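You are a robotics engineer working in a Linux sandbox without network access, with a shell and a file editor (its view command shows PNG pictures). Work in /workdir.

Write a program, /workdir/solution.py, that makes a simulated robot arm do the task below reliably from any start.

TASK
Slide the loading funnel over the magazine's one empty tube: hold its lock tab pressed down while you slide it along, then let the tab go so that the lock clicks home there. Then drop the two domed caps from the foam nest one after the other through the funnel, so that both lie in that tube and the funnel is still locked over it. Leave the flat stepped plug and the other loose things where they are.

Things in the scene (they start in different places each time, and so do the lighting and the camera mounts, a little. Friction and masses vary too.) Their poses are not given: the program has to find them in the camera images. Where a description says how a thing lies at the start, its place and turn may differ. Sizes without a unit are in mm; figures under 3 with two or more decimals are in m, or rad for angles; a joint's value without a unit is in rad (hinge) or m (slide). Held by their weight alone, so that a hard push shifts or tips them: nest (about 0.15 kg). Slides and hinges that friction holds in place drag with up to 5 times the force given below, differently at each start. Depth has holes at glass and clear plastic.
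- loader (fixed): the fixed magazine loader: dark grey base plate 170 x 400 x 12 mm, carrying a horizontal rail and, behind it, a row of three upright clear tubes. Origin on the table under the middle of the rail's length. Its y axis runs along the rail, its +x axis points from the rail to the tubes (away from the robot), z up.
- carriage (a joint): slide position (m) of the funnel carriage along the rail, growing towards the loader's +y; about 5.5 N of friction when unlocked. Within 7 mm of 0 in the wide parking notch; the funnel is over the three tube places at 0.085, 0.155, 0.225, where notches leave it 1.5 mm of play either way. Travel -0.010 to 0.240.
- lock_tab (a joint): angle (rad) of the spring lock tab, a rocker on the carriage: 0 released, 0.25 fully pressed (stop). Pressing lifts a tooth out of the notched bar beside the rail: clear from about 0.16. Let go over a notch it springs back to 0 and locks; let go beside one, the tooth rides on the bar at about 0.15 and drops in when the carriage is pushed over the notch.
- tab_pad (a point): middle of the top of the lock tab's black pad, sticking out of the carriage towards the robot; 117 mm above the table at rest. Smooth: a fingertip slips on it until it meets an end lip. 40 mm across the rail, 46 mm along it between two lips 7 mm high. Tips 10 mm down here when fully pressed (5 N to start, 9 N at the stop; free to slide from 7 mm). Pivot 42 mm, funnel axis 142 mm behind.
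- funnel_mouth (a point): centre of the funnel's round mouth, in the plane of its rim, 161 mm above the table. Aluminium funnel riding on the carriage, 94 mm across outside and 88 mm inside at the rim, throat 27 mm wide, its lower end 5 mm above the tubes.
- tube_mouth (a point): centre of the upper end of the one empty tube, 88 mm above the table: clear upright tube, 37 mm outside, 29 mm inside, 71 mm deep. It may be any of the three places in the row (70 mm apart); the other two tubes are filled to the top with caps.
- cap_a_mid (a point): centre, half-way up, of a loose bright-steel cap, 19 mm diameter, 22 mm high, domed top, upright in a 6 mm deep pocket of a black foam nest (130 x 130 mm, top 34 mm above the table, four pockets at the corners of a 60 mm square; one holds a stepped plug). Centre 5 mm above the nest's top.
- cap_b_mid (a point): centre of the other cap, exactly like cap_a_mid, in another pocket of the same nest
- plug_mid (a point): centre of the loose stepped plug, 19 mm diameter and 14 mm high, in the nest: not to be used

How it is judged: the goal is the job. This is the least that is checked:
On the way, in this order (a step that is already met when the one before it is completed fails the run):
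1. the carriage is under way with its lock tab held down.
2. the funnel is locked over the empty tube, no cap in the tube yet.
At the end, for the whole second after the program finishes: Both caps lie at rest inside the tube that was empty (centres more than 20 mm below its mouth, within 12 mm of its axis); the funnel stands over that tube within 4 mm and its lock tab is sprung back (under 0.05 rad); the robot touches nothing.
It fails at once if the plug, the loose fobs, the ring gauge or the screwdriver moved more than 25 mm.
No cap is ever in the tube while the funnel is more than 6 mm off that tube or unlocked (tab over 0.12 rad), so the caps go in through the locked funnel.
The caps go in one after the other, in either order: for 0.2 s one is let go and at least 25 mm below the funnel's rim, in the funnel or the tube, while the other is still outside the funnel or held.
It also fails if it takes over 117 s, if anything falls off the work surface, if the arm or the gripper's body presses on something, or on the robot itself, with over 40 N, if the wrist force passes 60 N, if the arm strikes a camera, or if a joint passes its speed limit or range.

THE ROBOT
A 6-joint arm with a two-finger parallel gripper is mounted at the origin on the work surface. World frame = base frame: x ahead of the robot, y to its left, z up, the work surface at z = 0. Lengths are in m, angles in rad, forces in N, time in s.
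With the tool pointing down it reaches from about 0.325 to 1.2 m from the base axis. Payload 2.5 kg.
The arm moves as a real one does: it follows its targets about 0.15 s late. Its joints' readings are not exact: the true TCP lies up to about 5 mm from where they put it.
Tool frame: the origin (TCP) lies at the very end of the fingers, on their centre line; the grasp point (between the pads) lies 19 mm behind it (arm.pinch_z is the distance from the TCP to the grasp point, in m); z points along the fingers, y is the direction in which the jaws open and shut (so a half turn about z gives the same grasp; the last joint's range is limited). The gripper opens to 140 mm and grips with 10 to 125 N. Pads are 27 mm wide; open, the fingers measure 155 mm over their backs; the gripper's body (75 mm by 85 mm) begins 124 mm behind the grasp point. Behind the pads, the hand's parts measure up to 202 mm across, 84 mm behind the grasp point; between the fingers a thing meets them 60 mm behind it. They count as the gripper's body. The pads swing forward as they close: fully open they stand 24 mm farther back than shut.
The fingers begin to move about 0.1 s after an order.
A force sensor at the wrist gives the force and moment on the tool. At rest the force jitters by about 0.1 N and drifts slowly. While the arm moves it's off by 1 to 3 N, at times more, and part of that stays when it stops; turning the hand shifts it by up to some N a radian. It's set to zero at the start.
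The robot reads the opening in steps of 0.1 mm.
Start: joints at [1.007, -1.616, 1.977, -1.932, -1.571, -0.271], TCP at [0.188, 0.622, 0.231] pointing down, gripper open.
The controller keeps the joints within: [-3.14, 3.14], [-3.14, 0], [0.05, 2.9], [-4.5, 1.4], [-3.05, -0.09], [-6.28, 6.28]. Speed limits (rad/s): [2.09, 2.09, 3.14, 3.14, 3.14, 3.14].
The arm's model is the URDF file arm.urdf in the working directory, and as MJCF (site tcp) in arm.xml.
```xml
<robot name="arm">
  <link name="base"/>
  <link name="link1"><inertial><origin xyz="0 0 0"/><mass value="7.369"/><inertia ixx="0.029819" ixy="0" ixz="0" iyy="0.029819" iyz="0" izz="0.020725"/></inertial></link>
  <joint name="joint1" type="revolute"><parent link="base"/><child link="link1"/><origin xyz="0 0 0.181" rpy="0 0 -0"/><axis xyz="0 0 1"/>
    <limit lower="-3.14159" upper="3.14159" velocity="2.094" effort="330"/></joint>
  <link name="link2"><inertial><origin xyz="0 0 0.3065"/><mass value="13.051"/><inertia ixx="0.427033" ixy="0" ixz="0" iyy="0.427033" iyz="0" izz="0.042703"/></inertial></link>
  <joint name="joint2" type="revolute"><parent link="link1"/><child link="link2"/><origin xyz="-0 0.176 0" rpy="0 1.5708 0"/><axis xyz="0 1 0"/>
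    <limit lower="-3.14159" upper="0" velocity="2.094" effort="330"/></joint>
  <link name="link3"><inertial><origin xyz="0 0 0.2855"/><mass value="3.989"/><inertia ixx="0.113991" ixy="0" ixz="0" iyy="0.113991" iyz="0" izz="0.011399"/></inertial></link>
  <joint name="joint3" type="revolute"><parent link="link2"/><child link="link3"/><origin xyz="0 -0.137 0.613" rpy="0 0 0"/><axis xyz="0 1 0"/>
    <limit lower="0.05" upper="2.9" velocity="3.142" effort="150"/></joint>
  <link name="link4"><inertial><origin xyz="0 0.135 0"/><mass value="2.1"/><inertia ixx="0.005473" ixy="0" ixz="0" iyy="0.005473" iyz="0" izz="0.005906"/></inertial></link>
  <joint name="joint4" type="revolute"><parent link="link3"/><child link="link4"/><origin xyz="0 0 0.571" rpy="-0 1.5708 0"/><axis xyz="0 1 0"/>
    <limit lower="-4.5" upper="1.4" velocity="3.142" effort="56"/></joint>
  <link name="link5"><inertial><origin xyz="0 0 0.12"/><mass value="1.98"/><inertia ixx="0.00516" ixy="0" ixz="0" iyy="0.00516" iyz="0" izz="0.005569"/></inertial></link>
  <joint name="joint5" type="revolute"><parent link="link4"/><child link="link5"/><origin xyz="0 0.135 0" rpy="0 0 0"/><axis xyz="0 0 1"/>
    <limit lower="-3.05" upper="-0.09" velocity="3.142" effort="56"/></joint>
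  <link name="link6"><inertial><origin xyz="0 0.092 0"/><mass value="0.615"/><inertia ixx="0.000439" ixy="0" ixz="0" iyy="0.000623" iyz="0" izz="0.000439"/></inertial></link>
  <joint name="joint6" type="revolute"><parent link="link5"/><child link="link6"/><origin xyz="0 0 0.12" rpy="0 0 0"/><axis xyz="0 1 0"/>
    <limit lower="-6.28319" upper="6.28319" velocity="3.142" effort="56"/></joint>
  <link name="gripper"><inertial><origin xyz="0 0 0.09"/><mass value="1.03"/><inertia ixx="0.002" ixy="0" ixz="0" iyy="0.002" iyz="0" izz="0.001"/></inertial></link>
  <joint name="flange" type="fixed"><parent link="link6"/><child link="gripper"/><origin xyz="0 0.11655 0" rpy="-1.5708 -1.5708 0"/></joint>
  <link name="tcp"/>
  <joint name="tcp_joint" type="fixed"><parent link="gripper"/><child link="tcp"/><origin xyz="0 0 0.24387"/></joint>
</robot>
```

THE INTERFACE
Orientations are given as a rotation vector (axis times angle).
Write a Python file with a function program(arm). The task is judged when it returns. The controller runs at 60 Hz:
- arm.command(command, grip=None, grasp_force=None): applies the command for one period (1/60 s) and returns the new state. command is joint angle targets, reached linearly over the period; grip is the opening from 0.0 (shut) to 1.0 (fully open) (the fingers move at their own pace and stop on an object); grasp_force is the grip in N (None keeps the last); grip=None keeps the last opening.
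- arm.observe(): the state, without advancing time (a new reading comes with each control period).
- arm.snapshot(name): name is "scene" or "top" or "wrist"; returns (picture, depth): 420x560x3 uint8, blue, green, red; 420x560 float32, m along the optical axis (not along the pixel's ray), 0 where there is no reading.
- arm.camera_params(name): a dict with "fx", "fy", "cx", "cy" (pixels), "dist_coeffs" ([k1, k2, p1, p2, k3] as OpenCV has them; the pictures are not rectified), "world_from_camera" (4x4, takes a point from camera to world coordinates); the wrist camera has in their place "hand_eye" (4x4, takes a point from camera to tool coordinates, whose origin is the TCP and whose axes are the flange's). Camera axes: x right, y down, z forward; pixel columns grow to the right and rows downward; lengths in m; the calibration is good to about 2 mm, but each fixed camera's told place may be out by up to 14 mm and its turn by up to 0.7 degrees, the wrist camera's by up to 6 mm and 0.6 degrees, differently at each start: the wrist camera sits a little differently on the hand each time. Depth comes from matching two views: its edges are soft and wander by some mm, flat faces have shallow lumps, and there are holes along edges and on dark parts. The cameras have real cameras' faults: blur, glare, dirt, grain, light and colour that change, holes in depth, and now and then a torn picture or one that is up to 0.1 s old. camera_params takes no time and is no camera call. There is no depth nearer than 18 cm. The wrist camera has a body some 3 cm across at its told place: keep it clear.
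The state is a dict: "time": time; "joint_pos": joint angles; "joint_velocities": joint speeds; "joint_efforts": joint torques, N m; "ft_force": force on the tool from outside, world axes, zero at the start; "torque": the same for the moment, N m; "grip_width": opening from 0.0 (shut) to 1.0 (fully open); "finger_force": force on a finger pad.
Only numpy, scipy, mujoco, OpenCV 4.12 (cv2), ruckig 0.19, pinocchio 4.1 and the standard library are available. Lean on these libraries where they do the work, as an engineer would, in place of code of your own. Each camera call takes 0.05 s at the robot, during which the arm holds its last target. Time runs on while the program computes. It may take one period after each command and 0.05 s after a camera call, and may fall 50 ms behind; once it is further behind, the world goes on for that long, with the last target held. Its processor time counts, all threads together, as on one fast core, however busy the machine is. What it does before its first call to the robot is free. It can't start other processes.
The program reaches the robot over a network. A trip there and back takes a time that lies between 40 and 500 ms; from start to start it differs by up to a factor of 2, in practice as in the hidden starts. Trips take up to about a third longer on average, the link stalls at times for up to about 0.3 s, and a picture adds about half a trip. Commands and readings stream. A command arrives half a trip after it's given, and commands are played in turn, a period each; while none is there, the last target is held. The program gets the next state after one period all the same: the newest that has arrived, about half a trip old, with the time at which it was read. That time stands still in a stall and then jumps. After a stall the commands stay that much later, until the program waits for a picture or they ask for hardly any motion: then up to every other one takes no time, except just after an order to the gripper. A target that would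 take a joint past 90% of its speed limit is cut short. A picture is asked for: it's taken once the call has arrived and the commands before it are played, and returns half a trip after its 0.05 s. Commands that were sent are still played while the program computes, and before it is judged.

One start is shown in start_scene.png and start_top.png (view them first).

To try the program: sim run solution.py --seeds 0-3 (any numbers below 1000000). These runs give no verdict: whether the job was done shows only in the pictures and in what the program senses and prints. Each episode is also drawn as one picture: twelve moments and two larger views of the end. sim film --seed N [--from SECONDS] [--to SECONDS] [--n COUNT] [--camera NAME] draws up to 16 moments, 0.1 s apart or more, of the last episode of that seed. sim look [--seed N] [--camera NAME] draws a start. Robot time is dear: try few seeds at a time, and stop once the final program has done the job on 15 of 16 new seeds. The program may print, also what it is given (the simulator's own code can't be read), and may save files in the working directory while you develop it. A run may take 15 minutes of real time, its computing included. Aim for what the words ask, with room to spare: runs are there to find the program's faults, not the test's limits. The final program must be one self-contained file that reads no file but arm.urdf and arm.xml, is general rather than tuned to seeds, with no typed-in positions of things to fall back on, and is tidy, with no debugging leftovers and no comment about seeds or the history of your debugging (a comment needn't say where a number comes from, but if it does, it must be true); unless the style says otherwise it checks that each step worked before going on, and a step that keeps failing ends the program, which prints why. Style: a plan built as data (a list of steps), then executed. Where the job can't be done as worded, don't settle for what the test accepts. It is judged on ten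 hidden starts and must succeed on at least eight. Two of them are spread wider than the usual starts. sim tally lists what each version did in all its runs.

View /workdir/start_scene.png

View /workdir/start_top.png

```bash
cd /workdir; ls -la; cat arm.xml; sim --help; sim run --help; sim look --help; sim film --help; nproc; python -c "import matplotlib"
```

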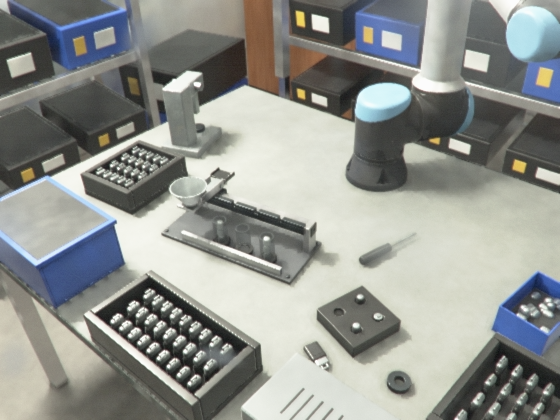

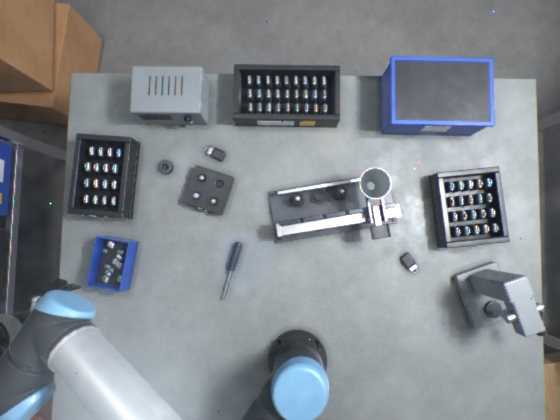

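```text
total 656
drwxr-xr-x  3 agent agent   4096 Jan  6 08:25 .
drwxr-xr-x 23 root  root    4096 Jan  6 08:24 ..
-rw-r--r--  1 agent agent   2862 Jan  1  1970 arm.urdf
-rw-r--r--  1 agent agent   1916 Jan  1  1970 arm.xml
drwxr-xr-x  2 agent agent   4096 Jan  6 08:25 pics
-rw-r--r--  1 agent agent 354296 Jan  1  1970 start_scene.png
-rw-r--r--  1 agent agent 294388 Jan  1  1970 start_top.png
<mujoco model="arm">
  <compiler angle="radian" eulerseq="XYZ"/>
  <worldbody>
    <body name="link1" pos="0 0 0.181" euler="0 0 -0">
      <joint name="joint1" axis="0 0 1" range="-3.14159 3.14159" armature="7.39"/>
      <inertial pos="0 0 0" mass="7.369" fullinertia="0.029819 0.029819 0.020725 0 0 0"/>
      <body name="link2" pos="-0 0.176 0" euler="0 1.5708 0">
        <joint name="joint2" axis="0 1 0" range="-3.14159 0" armature="7.4"/>
        <inertial pos="0 0 0.3065" mass="13.051" fullinertia="0.427033 0.427033 0.042703 0 0 0"/>
        <body name="link3" pos="0 -0.137 0.613" euler="0 0 0">
          <joint name="joint3" axis="0 1 0" range="0.05 2.9" armature="2.78"/>
          <inertial pos="0 0 0.2855" mass="3.989" fullinertia="0.113991 0.113991 0.011399 0 0 0"/>
          <body name="link4" pos="0 0 0.571" euler="-0 1.5708 0">
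            <joint name="joint4" axis="0 1 0" range="-4.5 1.4" armature="0.849"/>
            <inertial pos="0 0.135 0" mass="2.1" fullinertia="0.005473 0.005473 0.005906 0 0 0"/>
            <body name="link5" pos="0 0.135 0" euler="0 0 0">
              <joint name="joint5" axis="0 0 1" range="-3.05 -0.09" armature="0.84"/>
              <inertial pos="0 0 0.12" mass="1.98" fullinertia="0.00516 0.00516 0.005569 0 0 0"/>
              <body name="link6" pos="0 0 0.12" euler="0 0 0">
                <joint name="joint6" axis="0 1 0" range="-6.28319 6.28319" armature="0.833"/>
                <inertial pos="0 0.092 0" mass="0.615" fullinertia="0.000439 0.000623 0.000439 0 0 0"/>
                <body name="gripper" pos="0 0.11655 0" euler="-1.5708 -1.5708 0">
                  <inertial pos="0 0 0.090" mass="1.03" diaginertia="0.002 0.002 0.001"/>
                  <site name="tcp" pos="0 0 0.24387"/>
                </body>
              </body>
            </body>
          </body>
        </body>
      </body>
    </body>
  </worldbody>
</mujoco>usage: sim [-h] {run,look,film,tally} ...

positional arguments:
  {run,look,film,tally}

options:
  -h, --help            show this help message and exit
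usage: sim run [-h] [--seeds SEEDS] [--film] program

positional arguments:
  program

options:
  -h, --help     show this help message and exit
  --seeds SEEDS
  --film
usage: sim look [-h] [--seed SEED] [--camera CAMERA]

options:
  -h, --help       show this help message and exit
  --seed SEED
  --camera CAMERA
usage: sim film [-h] [--seed SEED] [--from START] [--to STOP] [--n N]
                [--camera CAMERA]

options:
  -h, --help       show this help message and exit
  --seed SEED
  --from START
  --to STOP
  --n N
  --camera CAMERA
4
Traceback (most recent call last):
  File "<string>", line 1, in <module>
    import matplotlib
ModuleNotFoundError: No module named 'matplotlib'
```

```bash
cd /workdir; for s in 1 2 3 4 5 6; do sim look --seed $s --camera top; done; sim look --seed 1;  sim look --seed 1 --camera wrist; ls pics; sim tally
```

```text
picture: /workdir/pics/look_1.png
picture: /workdir/pics/look_2.png
picture: /workdir/pics/look_3.png
picture: /workdir/pics/look_4.png
picture: /workdir/pics/look_5.png
picture: /workdir/pics/look_6.png
picture: /workdir/pics/look_7.png
picture: /workdir/pics/look_8.png
look_1.png
look_2.png
look_3.png
look_4.png
look_5.png
look_6.png
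look_7.png
look_8.png
no runs yet
```

```bash
cd /workdir; python -c "
import cv2,numpy as np
I=[cv2.imread(f'pics/look_{i}.png') for i in range(1,9)]
print([i.shape for i in I])
I=[cv2.resize(i,(560,420)) for i in I]+[np.zeros((420,560,3),'uint8')]
cv2.imwrite('m.png',np.vstack([np.hstack(I[k:k+3]) for k in (0,3,6)]))"
```

View /workdir/m.png

```text
[(420, 560, 3), (420, 560, 3), (420, 560, 3), (420, 560, 3), (420, 560, 3), (420, 560, 3), (420, 560, 3), (420, 560, 3)]
```

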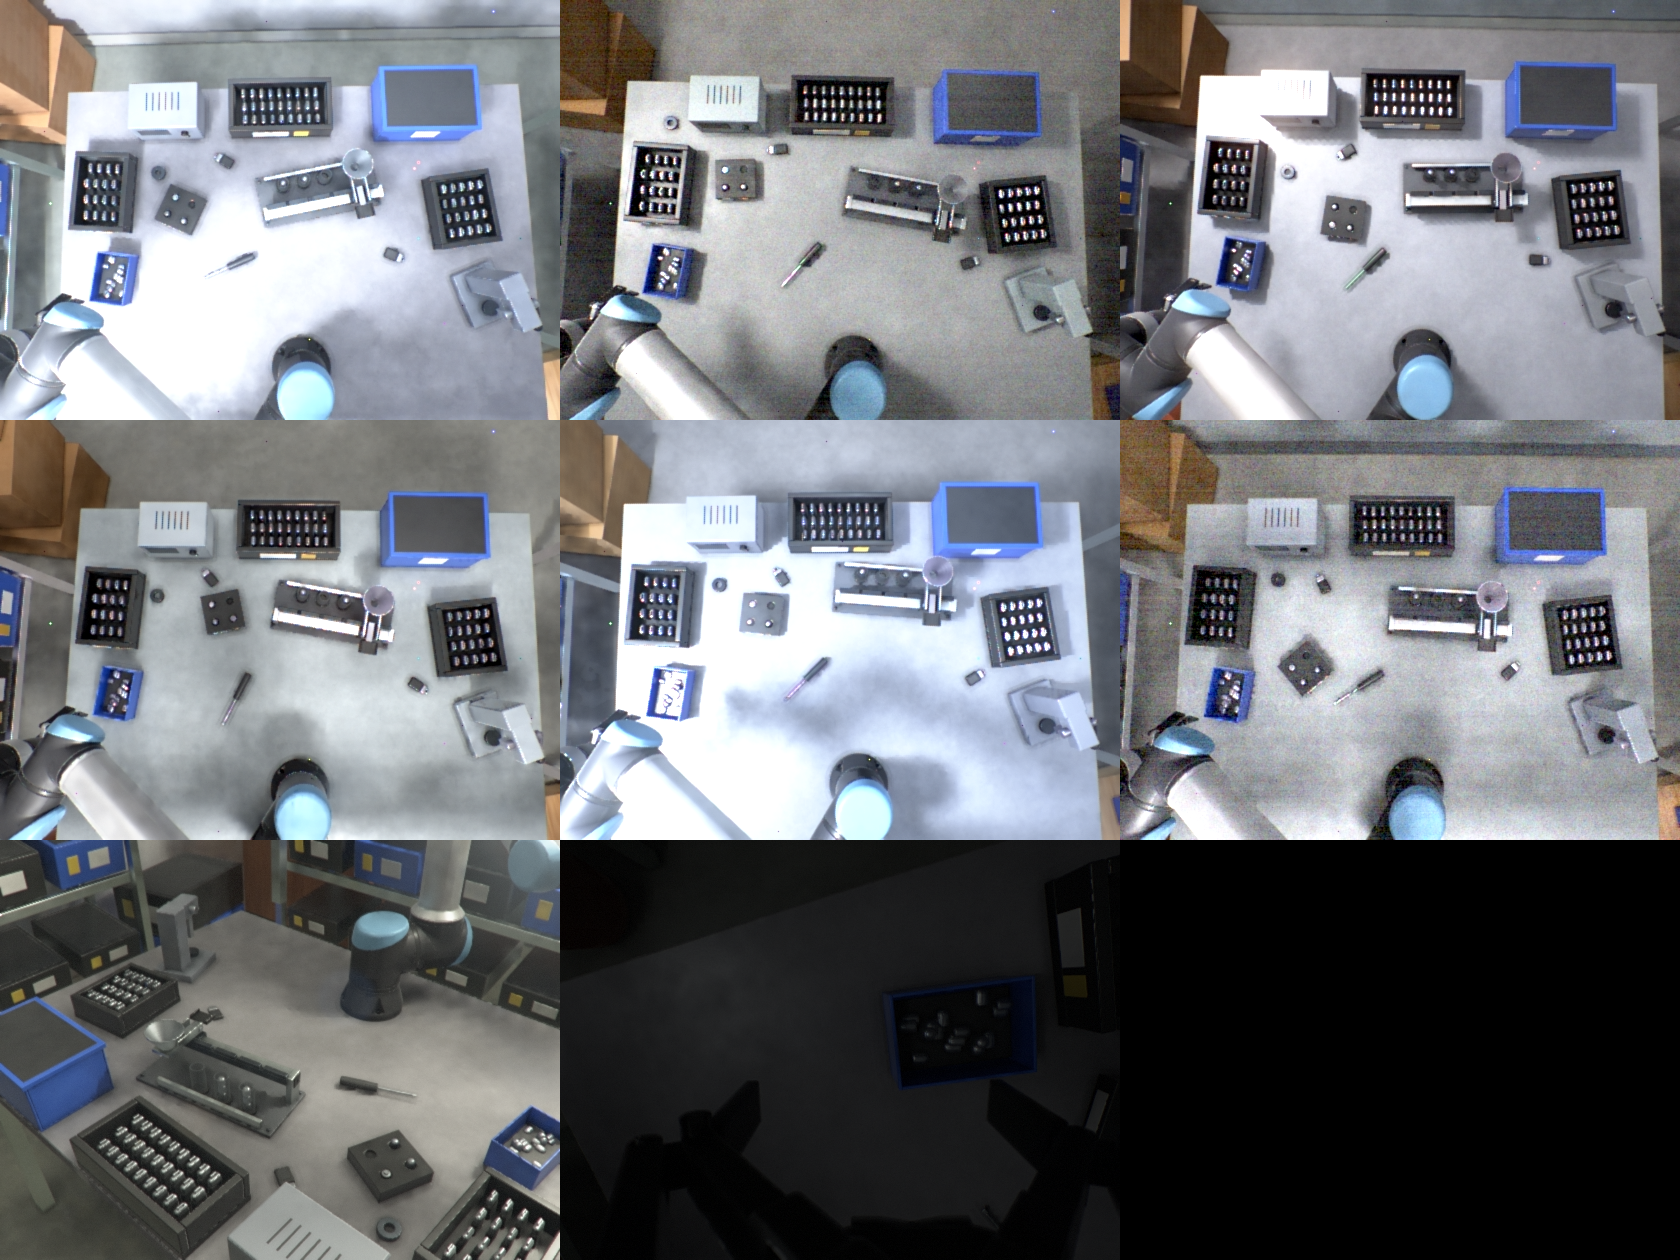

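```bash
cd /workdir; mkdir -p d; cat > cap0.py <<'E'
import pickle,time,numpy as np
def program(arm):
    np.set_printoptions(precision=4,suppress=True)
    o={}
    print(arm.observe(), arm.pinch_z)
    for n in ('top','scene','wrist'):
        o[n]=(arm.snapshot(n),arm.camera_params(n)); print(n,o[n][1],arm.observe()['time'])
    pickle.dump(o,open('d/c0.pkl','wb'))
E
sim run cap0.py --seeds 1
```

```text
seed 1: ran (2.84 s)
  peaks (forces smoothed over 0.04 s; joint_speed as a share of its limit): {'wrist_N': 0.04, 'joint_speed': 0.0}
  printed:
    {'time': 0.0, 'joint_pos': array([ 1.007 , -1.6163,  1.9774, -1.9319, -1.5708, -0.271 ]), 'joint_velocities': array([-0.0003,  0.0001, -0.0005, -0.0005,  0.0017,  0.0011]), 'joint_efforts': array([  0.0672, -40.2226, -44.548 ,  -4.3073,   0.0537,   0.0611]), 'ft_force': array([0., 0., 0.]), 'torque': array([0.0123, 0.0082, 0.0046]), 'finger_force': 0.0, 'grip_width': 1.0003285714285715} 0.0188
    top {'fx': 379.5575, 'fy': 379.12, 'cx': 279.01875, 'cy': 208.51999999999998, 'dist_coeffs': array([-0.0547,  0.0615,  0.0004,  0.0008, -0.0205]), 'world_from_camera': array([[-0.0198, -0.995 ,  0.0974,  0.383 ],
           [-0.9998,  0.0205,  0.006 ,  0.0712],
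           [-0.008 , -0.0973, -0.9952,  1.2703],
           [ 0.    ,  0.    ,  0.    ,  1.    ]])} 0.35
    scene {'fx': 532.7, 'fy': 532.7, 'cx': 286.03333333333336, 'cy': 223.96666666666667, 'dist_coeffs': array([-0.0193,  0.    ,  0.    ,  0.    ,  0.    ]), 'world_from_camera': array([[-0.6511,  0.4789, -0.5888,  1.2261],
           [ 0.7589,  0.4193, -0.4982,  0.6943],
           [ 0.0083, -0.7712, -0.6365,  0.8816],
           [ 0.    ,  0.    ,  0.    ,  1.    ]])} 0.825
    wrist {'fx': 343.595, 'fy': 343.1575, 'cx': 286.42125000000004, 'cy': 212.9825, 'dist_coeffs': array([-0.0549,  0.0611, -0.    ,  0.001 , -0.0206]), 'hand_eye': array([[-0.0001, -0.9775, -0.2108,  0.071 ],
           [ 1.    ,  0.    , -0.0006, -0.021 ],
           [ 0.0006, -0.2108,  0.9775, -0.2239],
           [ 0.    ,  0.    ,  0.    ,  1.    ]])} 1.3917
1 run
```

```bash
cd /workdir; cat > viz.py <<'E'
import cv2,numpy as np,pickle
def cloud(dep,p,T):
    K=np.array([[p['fx'],0,p['cx']],[0,p['fy'],p['cy']],[0,0,1]])
    u,v=np.meshgrid(np.arange(560),np.arange(420))
    n=cv2.undistortPoints(np.stack([u,v],-1).reshape(-1,1,2).astype('f4'),K,np.array(p['dist_coeffs'])).reshape(420,560,2)
    P=np.dstack([n,np.ones((420,560))])*dep[...,None]
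    return P@T[:3,:3].T+T[:3,3]
def hcol(z,ok,lo=-.01,hi=.18):
    c=cv2.applyColorMap(np.clip((z-lo)/(hi-lo)*255,0,255).astype('u1'),cv2.COLORMAP_TURBO);c[~ok]=0;return c
E
python -c "
from viz import *
o=pickle.load(open('d/c0.pkl','rb'))
R=[]
for n in('top','scene'):
  (im,d),p=o[n];P=cloud(d,p,p['world_from_camera'])
  R.append(np.hstack([im,hcol(P[...,2],d>0)]))
cv2.imwrite('m.png',cv2.resize(np.vstack(R),None,fx=1.6,fy=1.6))
import mujoco
m=mujoco.MjModel.from_xml_path('arm.xml');D=mujoco.MjData(m);D.qpos[:]=[1.007, -1.616, 1.977, -1.932, -1.571, -0.271];mujoco.mj_forward(m,D);print(D.site_xpos,D.site_xmat.reshape(3,3))
"
```

View /workdir/m.png

```text
[[0.1878294  0.62254111 0.23129264]] [[ 2.88627150e-01  9.57441533e-01  2.80584886e-04]
 [ 9.57441565e-01 -2.88627176e-01  5.60388677e-05]
 [ 1.34638363e-04  2.52469293e-04 -9.99999959e-01]]
```

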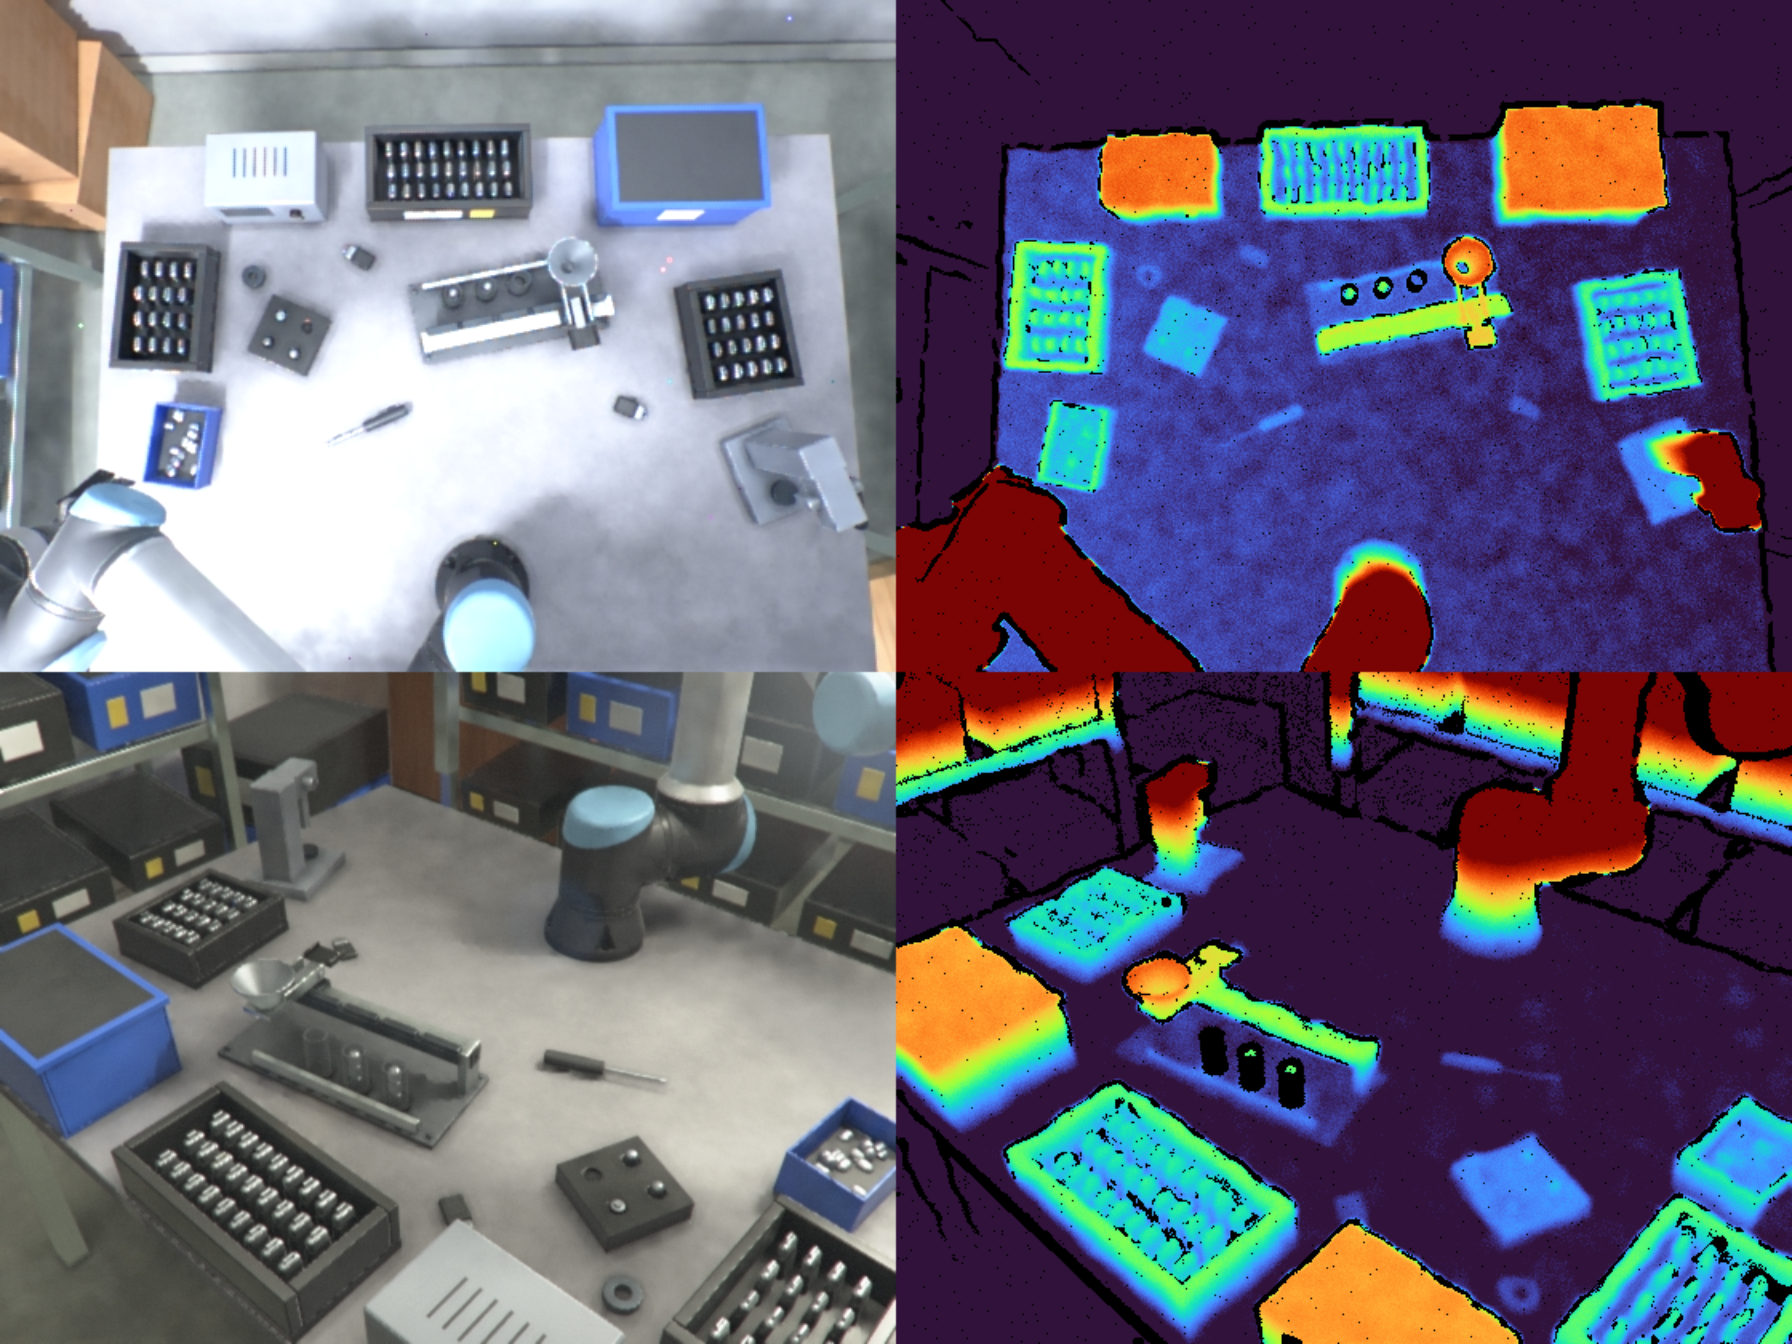

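```bash
cd /workdir; cat > base.py <<'E'
import pickle, time
import cv2
import mujoco
import numpy as np
from ruckig import InputParameter, Ruckig, Trajectory
from scipy.spatial.transform import Rotation
cv2.setNumThreads(1)
DT=1/60
class Kin:
    def __init__(s):
        s.m=mujoco.MjModel.from_xml_path('arm.xml'); s.d=mujoco.MjData(s.m)
    def fk(s,q):
        s.d.qpos[:]=q; mujoco.mj_kinematics(s.m,s.d)
        T=np.eye(4);T[:3,:3]=s.d.site_xmat[0].reshape(3,3);T[:3,3]=s.d.site_xpos[0];return T
    def ik(s,x,q):
        c,n=np.cos(x[3]),np.sin(x[3]);R=np.array([[c,n,0],[n,-c,0],[0,0,-1]])
        q=q.copy();J=np.zeros((6,6))
        for _ in range(20):
            T=s.fk(q);E=R@T[:3,:3].T
            e=np.r_[x[:3]-T[:3,3],.5*np.array([E[2,1]-E[1,2],E[0,2]-E[2,0],E[1,0]-E[0,1]])]
            if np.abs(e).max()<1e-6:break
            mujoco.mj_comPos(s.m,s.d);mujoco.mj_jacSite(s.m,s.d,J[:3],J[3:],0)
            q+=np.linalg.solve(J,e)
        return q
class Rob:
    def __init__(s,arm):
        s.k=Kin();s.arm=arm;s.s=arm.observe();s.q=np.array(s.s['joint_pos']);T=s.k.fk(s.q)
        s.x=np.r_[T[:3,3],np.arctan2(T[1,0],T[0,0])];s.log=[];s.shots=[]
    def step(s,x,**k):
        s.x=np.array(x);s.q=s.k.ik(s.x,s.q);s.s=s.arm.command(s.q,**k)
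        s.log.append(np.r_[s.s['time'],s.x,s.k.fk(s.s['joint_pos'])[:3,3],s.s['ft_force'],s.s['grip_width'],s.s['finger_force'],s.s['torque']])
    def move(s,x,v=.4,a=1.):
        x0=s.x.copy();d=np.array(x)-x0;L=max(np.linalg.norm(d[:3]),abs(d[3])*.22,1e-6)
        i=InputParameter(1);i.current_position=[0];i.target_position=[L];i.max_velocity=[v];i.max_acceleration=[a];i.max_jerk=[6*a]
        t=Trajectory(1);Ruckig(1).calculate(i,t)
        for k in range(1,int(t.duration/DT)+2): s.step(x0+d*t.at_time(min(k*DT,t.duration))[0][0]/L)
    def wait(s,t,**k):
        for _ in range(int(t*60)):s.step(s.x,**k)
    def shot(s,n,tag=''):
        im,d=s.arm.snapshot(n);p=s.arm.camera_params(n);s.s=s.arm.observe()
        T=s.k.fk(s.s['joint_pos'])@p['hand_eye'] if n=='wrist' else p['world_from_camera']
        r=dict(im=im,d=d,p=p,T=np.array(T),tool=s.k.fk(s.s['joint_pos']),x=s.x.copy(),tag=tag,t=s.s['time'],n=n);s.shots.append(r);return r
def cloud(r):
    p=r['p'];T=r['T']
    K=np.array([[p['fx'],0,p['cx']],[0,p['fy'],p['cy']],[0,0,1]])
    u,v=np.meshgrid(np.arange(560),np.arange(420))
    n=cv2.undistortPoints(np.stack([u,v],-1).reshape(-1,1,2).astype('f4'),K,np.array(p['dist_coeffs'])).reshape(420,560,2)
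    P=np.dstack([n,np.ones((420,560))])*r['d'][...,None]
    return P@T[:3,:3].T+T[:3,3]
def level(P):
    Q=P[::7];Q=Q[np.abs(Q[:,2])<.04];A=np.c_[Q[:,:2],np.ones(len(Q))];c=np.array([0,0,np.median(Q[:,2])])
    for w in(.015,.008,.005,.004):
        k=np.abs(Q[:,2]-A@c)<w;c=np.linalg.lstsq(A[k],Q[k,2],rcond=None)[0]
    P=P.copy();P[:,2]-=P[:,:2]@c[:2]+c[2];return P,c
def hmap(P,x0,y0,nx,ny,res):
    i=np.round((P[:,0]-x0)/res).astype(int);j=np.round((P[:,1]-y0)/res).astype(int)
    k=(i>=0)&(i<nx)&(j>=0)&(j<ny);H=np.full((nx,ny),-1,'f4');np.maximum.at(H,(i[k],j[k]),P[k,2].astype('f4'));return H
E
python -c "
from base import *
from viz import hcol
o=pickle.load(open('d/c0.pkl','rb'))
(im,d),p=o['top'];P=cloud(dict(d=d,p=p,T=p['world_from_camera']))[d>0]
P,c=level(P);print(c)
H=hmap(P,.2,-.5,150,250,.004)
cv2.imwrite('m.png',cv2.resize(hcol(H,H>-1),None,fx=6,fy=6,interpolation=0))
"
```

View /workdir/m.png

```text
[-0.00321517  0.01058672 -0.00014634]
```

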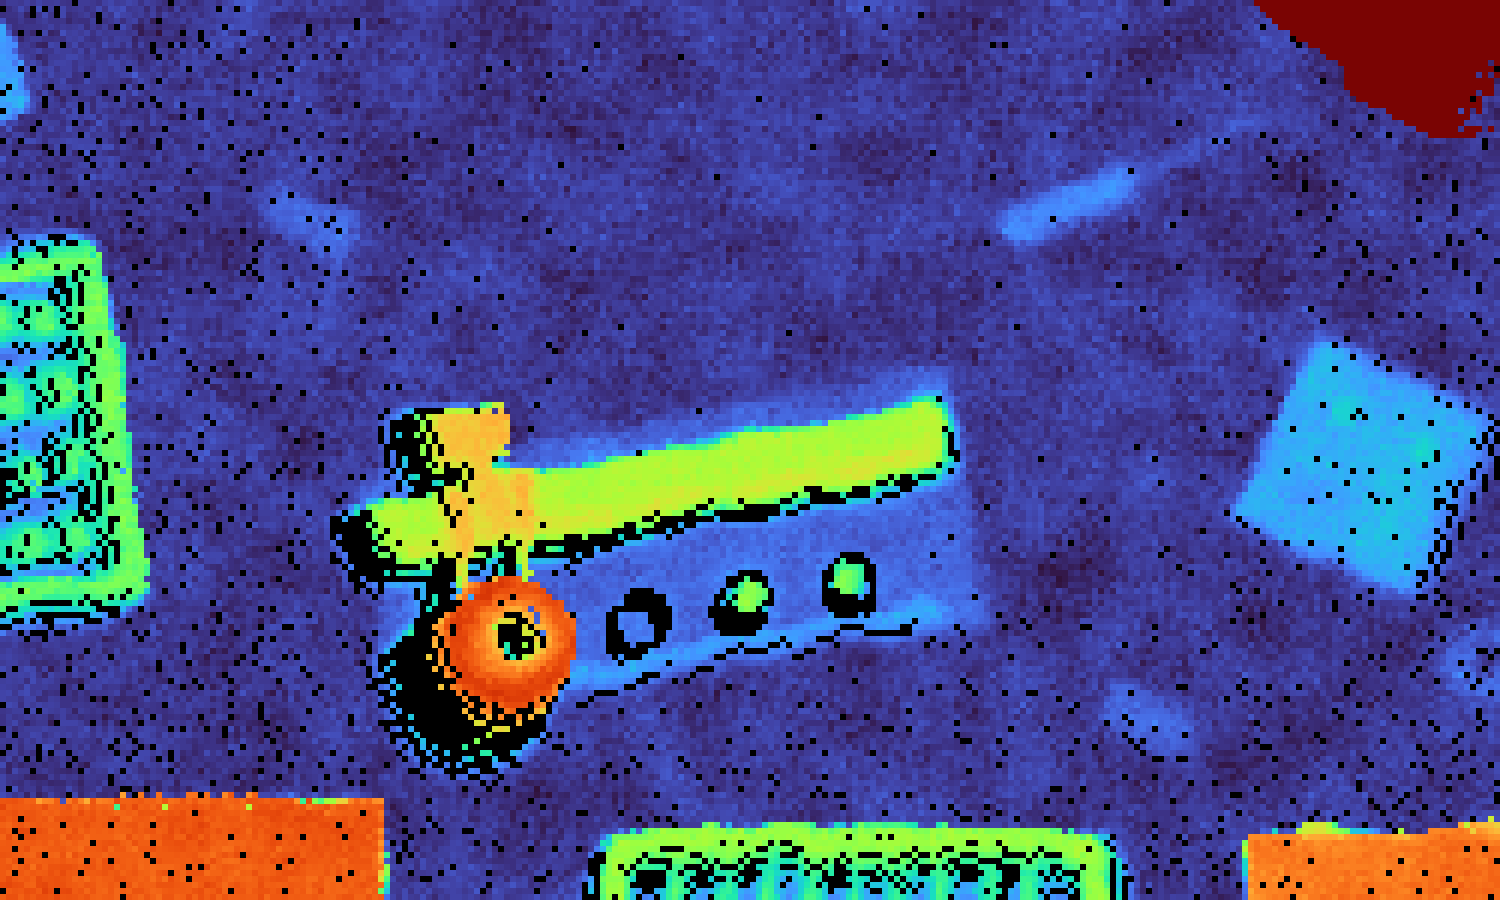

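```bash
cd /workdir; cat base.py > cap1.py; cat >> cap1.py <<'E'
def program(arm):
    r=Rob(arm);F=np.array([.627,-.165]);a=np.radians(9.4);ex=np.array([np.cos(a),np.sin(a)]);ey=np.array([-ex[1],ex[0]]);N=np.array([.51,.408])
    def look(xy,z,yaw,tag):
        r.move([*xy,z,yaw]);r.wait(.4);r.shot('wrist',tag)
    r.move([*r.x[:2],.3,r.x[3]])
    look(N-[.02,0],.15,0,'nest');look(N-[.02,0],.08,0,'nest');
    r.wait(1,grip=.3);r.shot('wrist','nest')
    r.move([*r.x[:2],.26,0]);r.wait(.1,grip=1)
    look(F-.08*ex+.11*ey,.26,a,'loader')
    look(F-.08*ex+.11*ey,.19,a,'loader')
    look(F-.09*ex,.20,a,'funnel')
    look(F-.142*ex,.20,a,'pad')
    r.wait(1.5,grip=0);r.shot('wrist','closed')
    look(F-.142*ex,.14,a,'pad')
    r.move([*r.x[:2],.22,a])
    look(F-.142*ex,.22,a+np.pi/2,'pad')
    look(F-.142*ex,.14,a+np.pi/2,'pad')
    r.move([*r.x[:2],.22,r.x[3]])
    look(F-.12*ex,.22,a+np.pi,'pad')
    pickle.dump((r.shots,np.array(r.log)),open('d/c1.pkl','wb'))
E
sim run cap1.py --seeds 1; python -c "
from base import *
from viz import hcol
S,L=pickle.load(open('d/c1.pkl','rb'))
R=[np.hstack([s['im'],hcol(cloud(s)[...,2],s['d']>0)]) for s in S]
print([s['t'] for s in S])
cv2.imwrite('m.png',np.vstack([np.hstack(R[i:i+2]) for i in (0,2,4)]));cv2.imwrite('m2.png',np.vstack([np.hstack(R[i:i+2]) for i in (6,8,10)]))
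"
```

View /workdir/m.png

View /workdir/m2.png

```text
seed 1: ran (28.29 s)
  peaks (forces smoothed over 0.04 s; joint_speed as a share of its limit): {'wrist_N': 1.58, 'joint_speed': 0.57}
seed 1 drawn, picture: /workdir/pics/film_2_1.png
1 run
[3.05, 4.7, 6.275, 10.0917, 11.75, 13.5333, 15.1417, 17.2167, 18.8417, 22.0083, 23.6833, 26.8]
```

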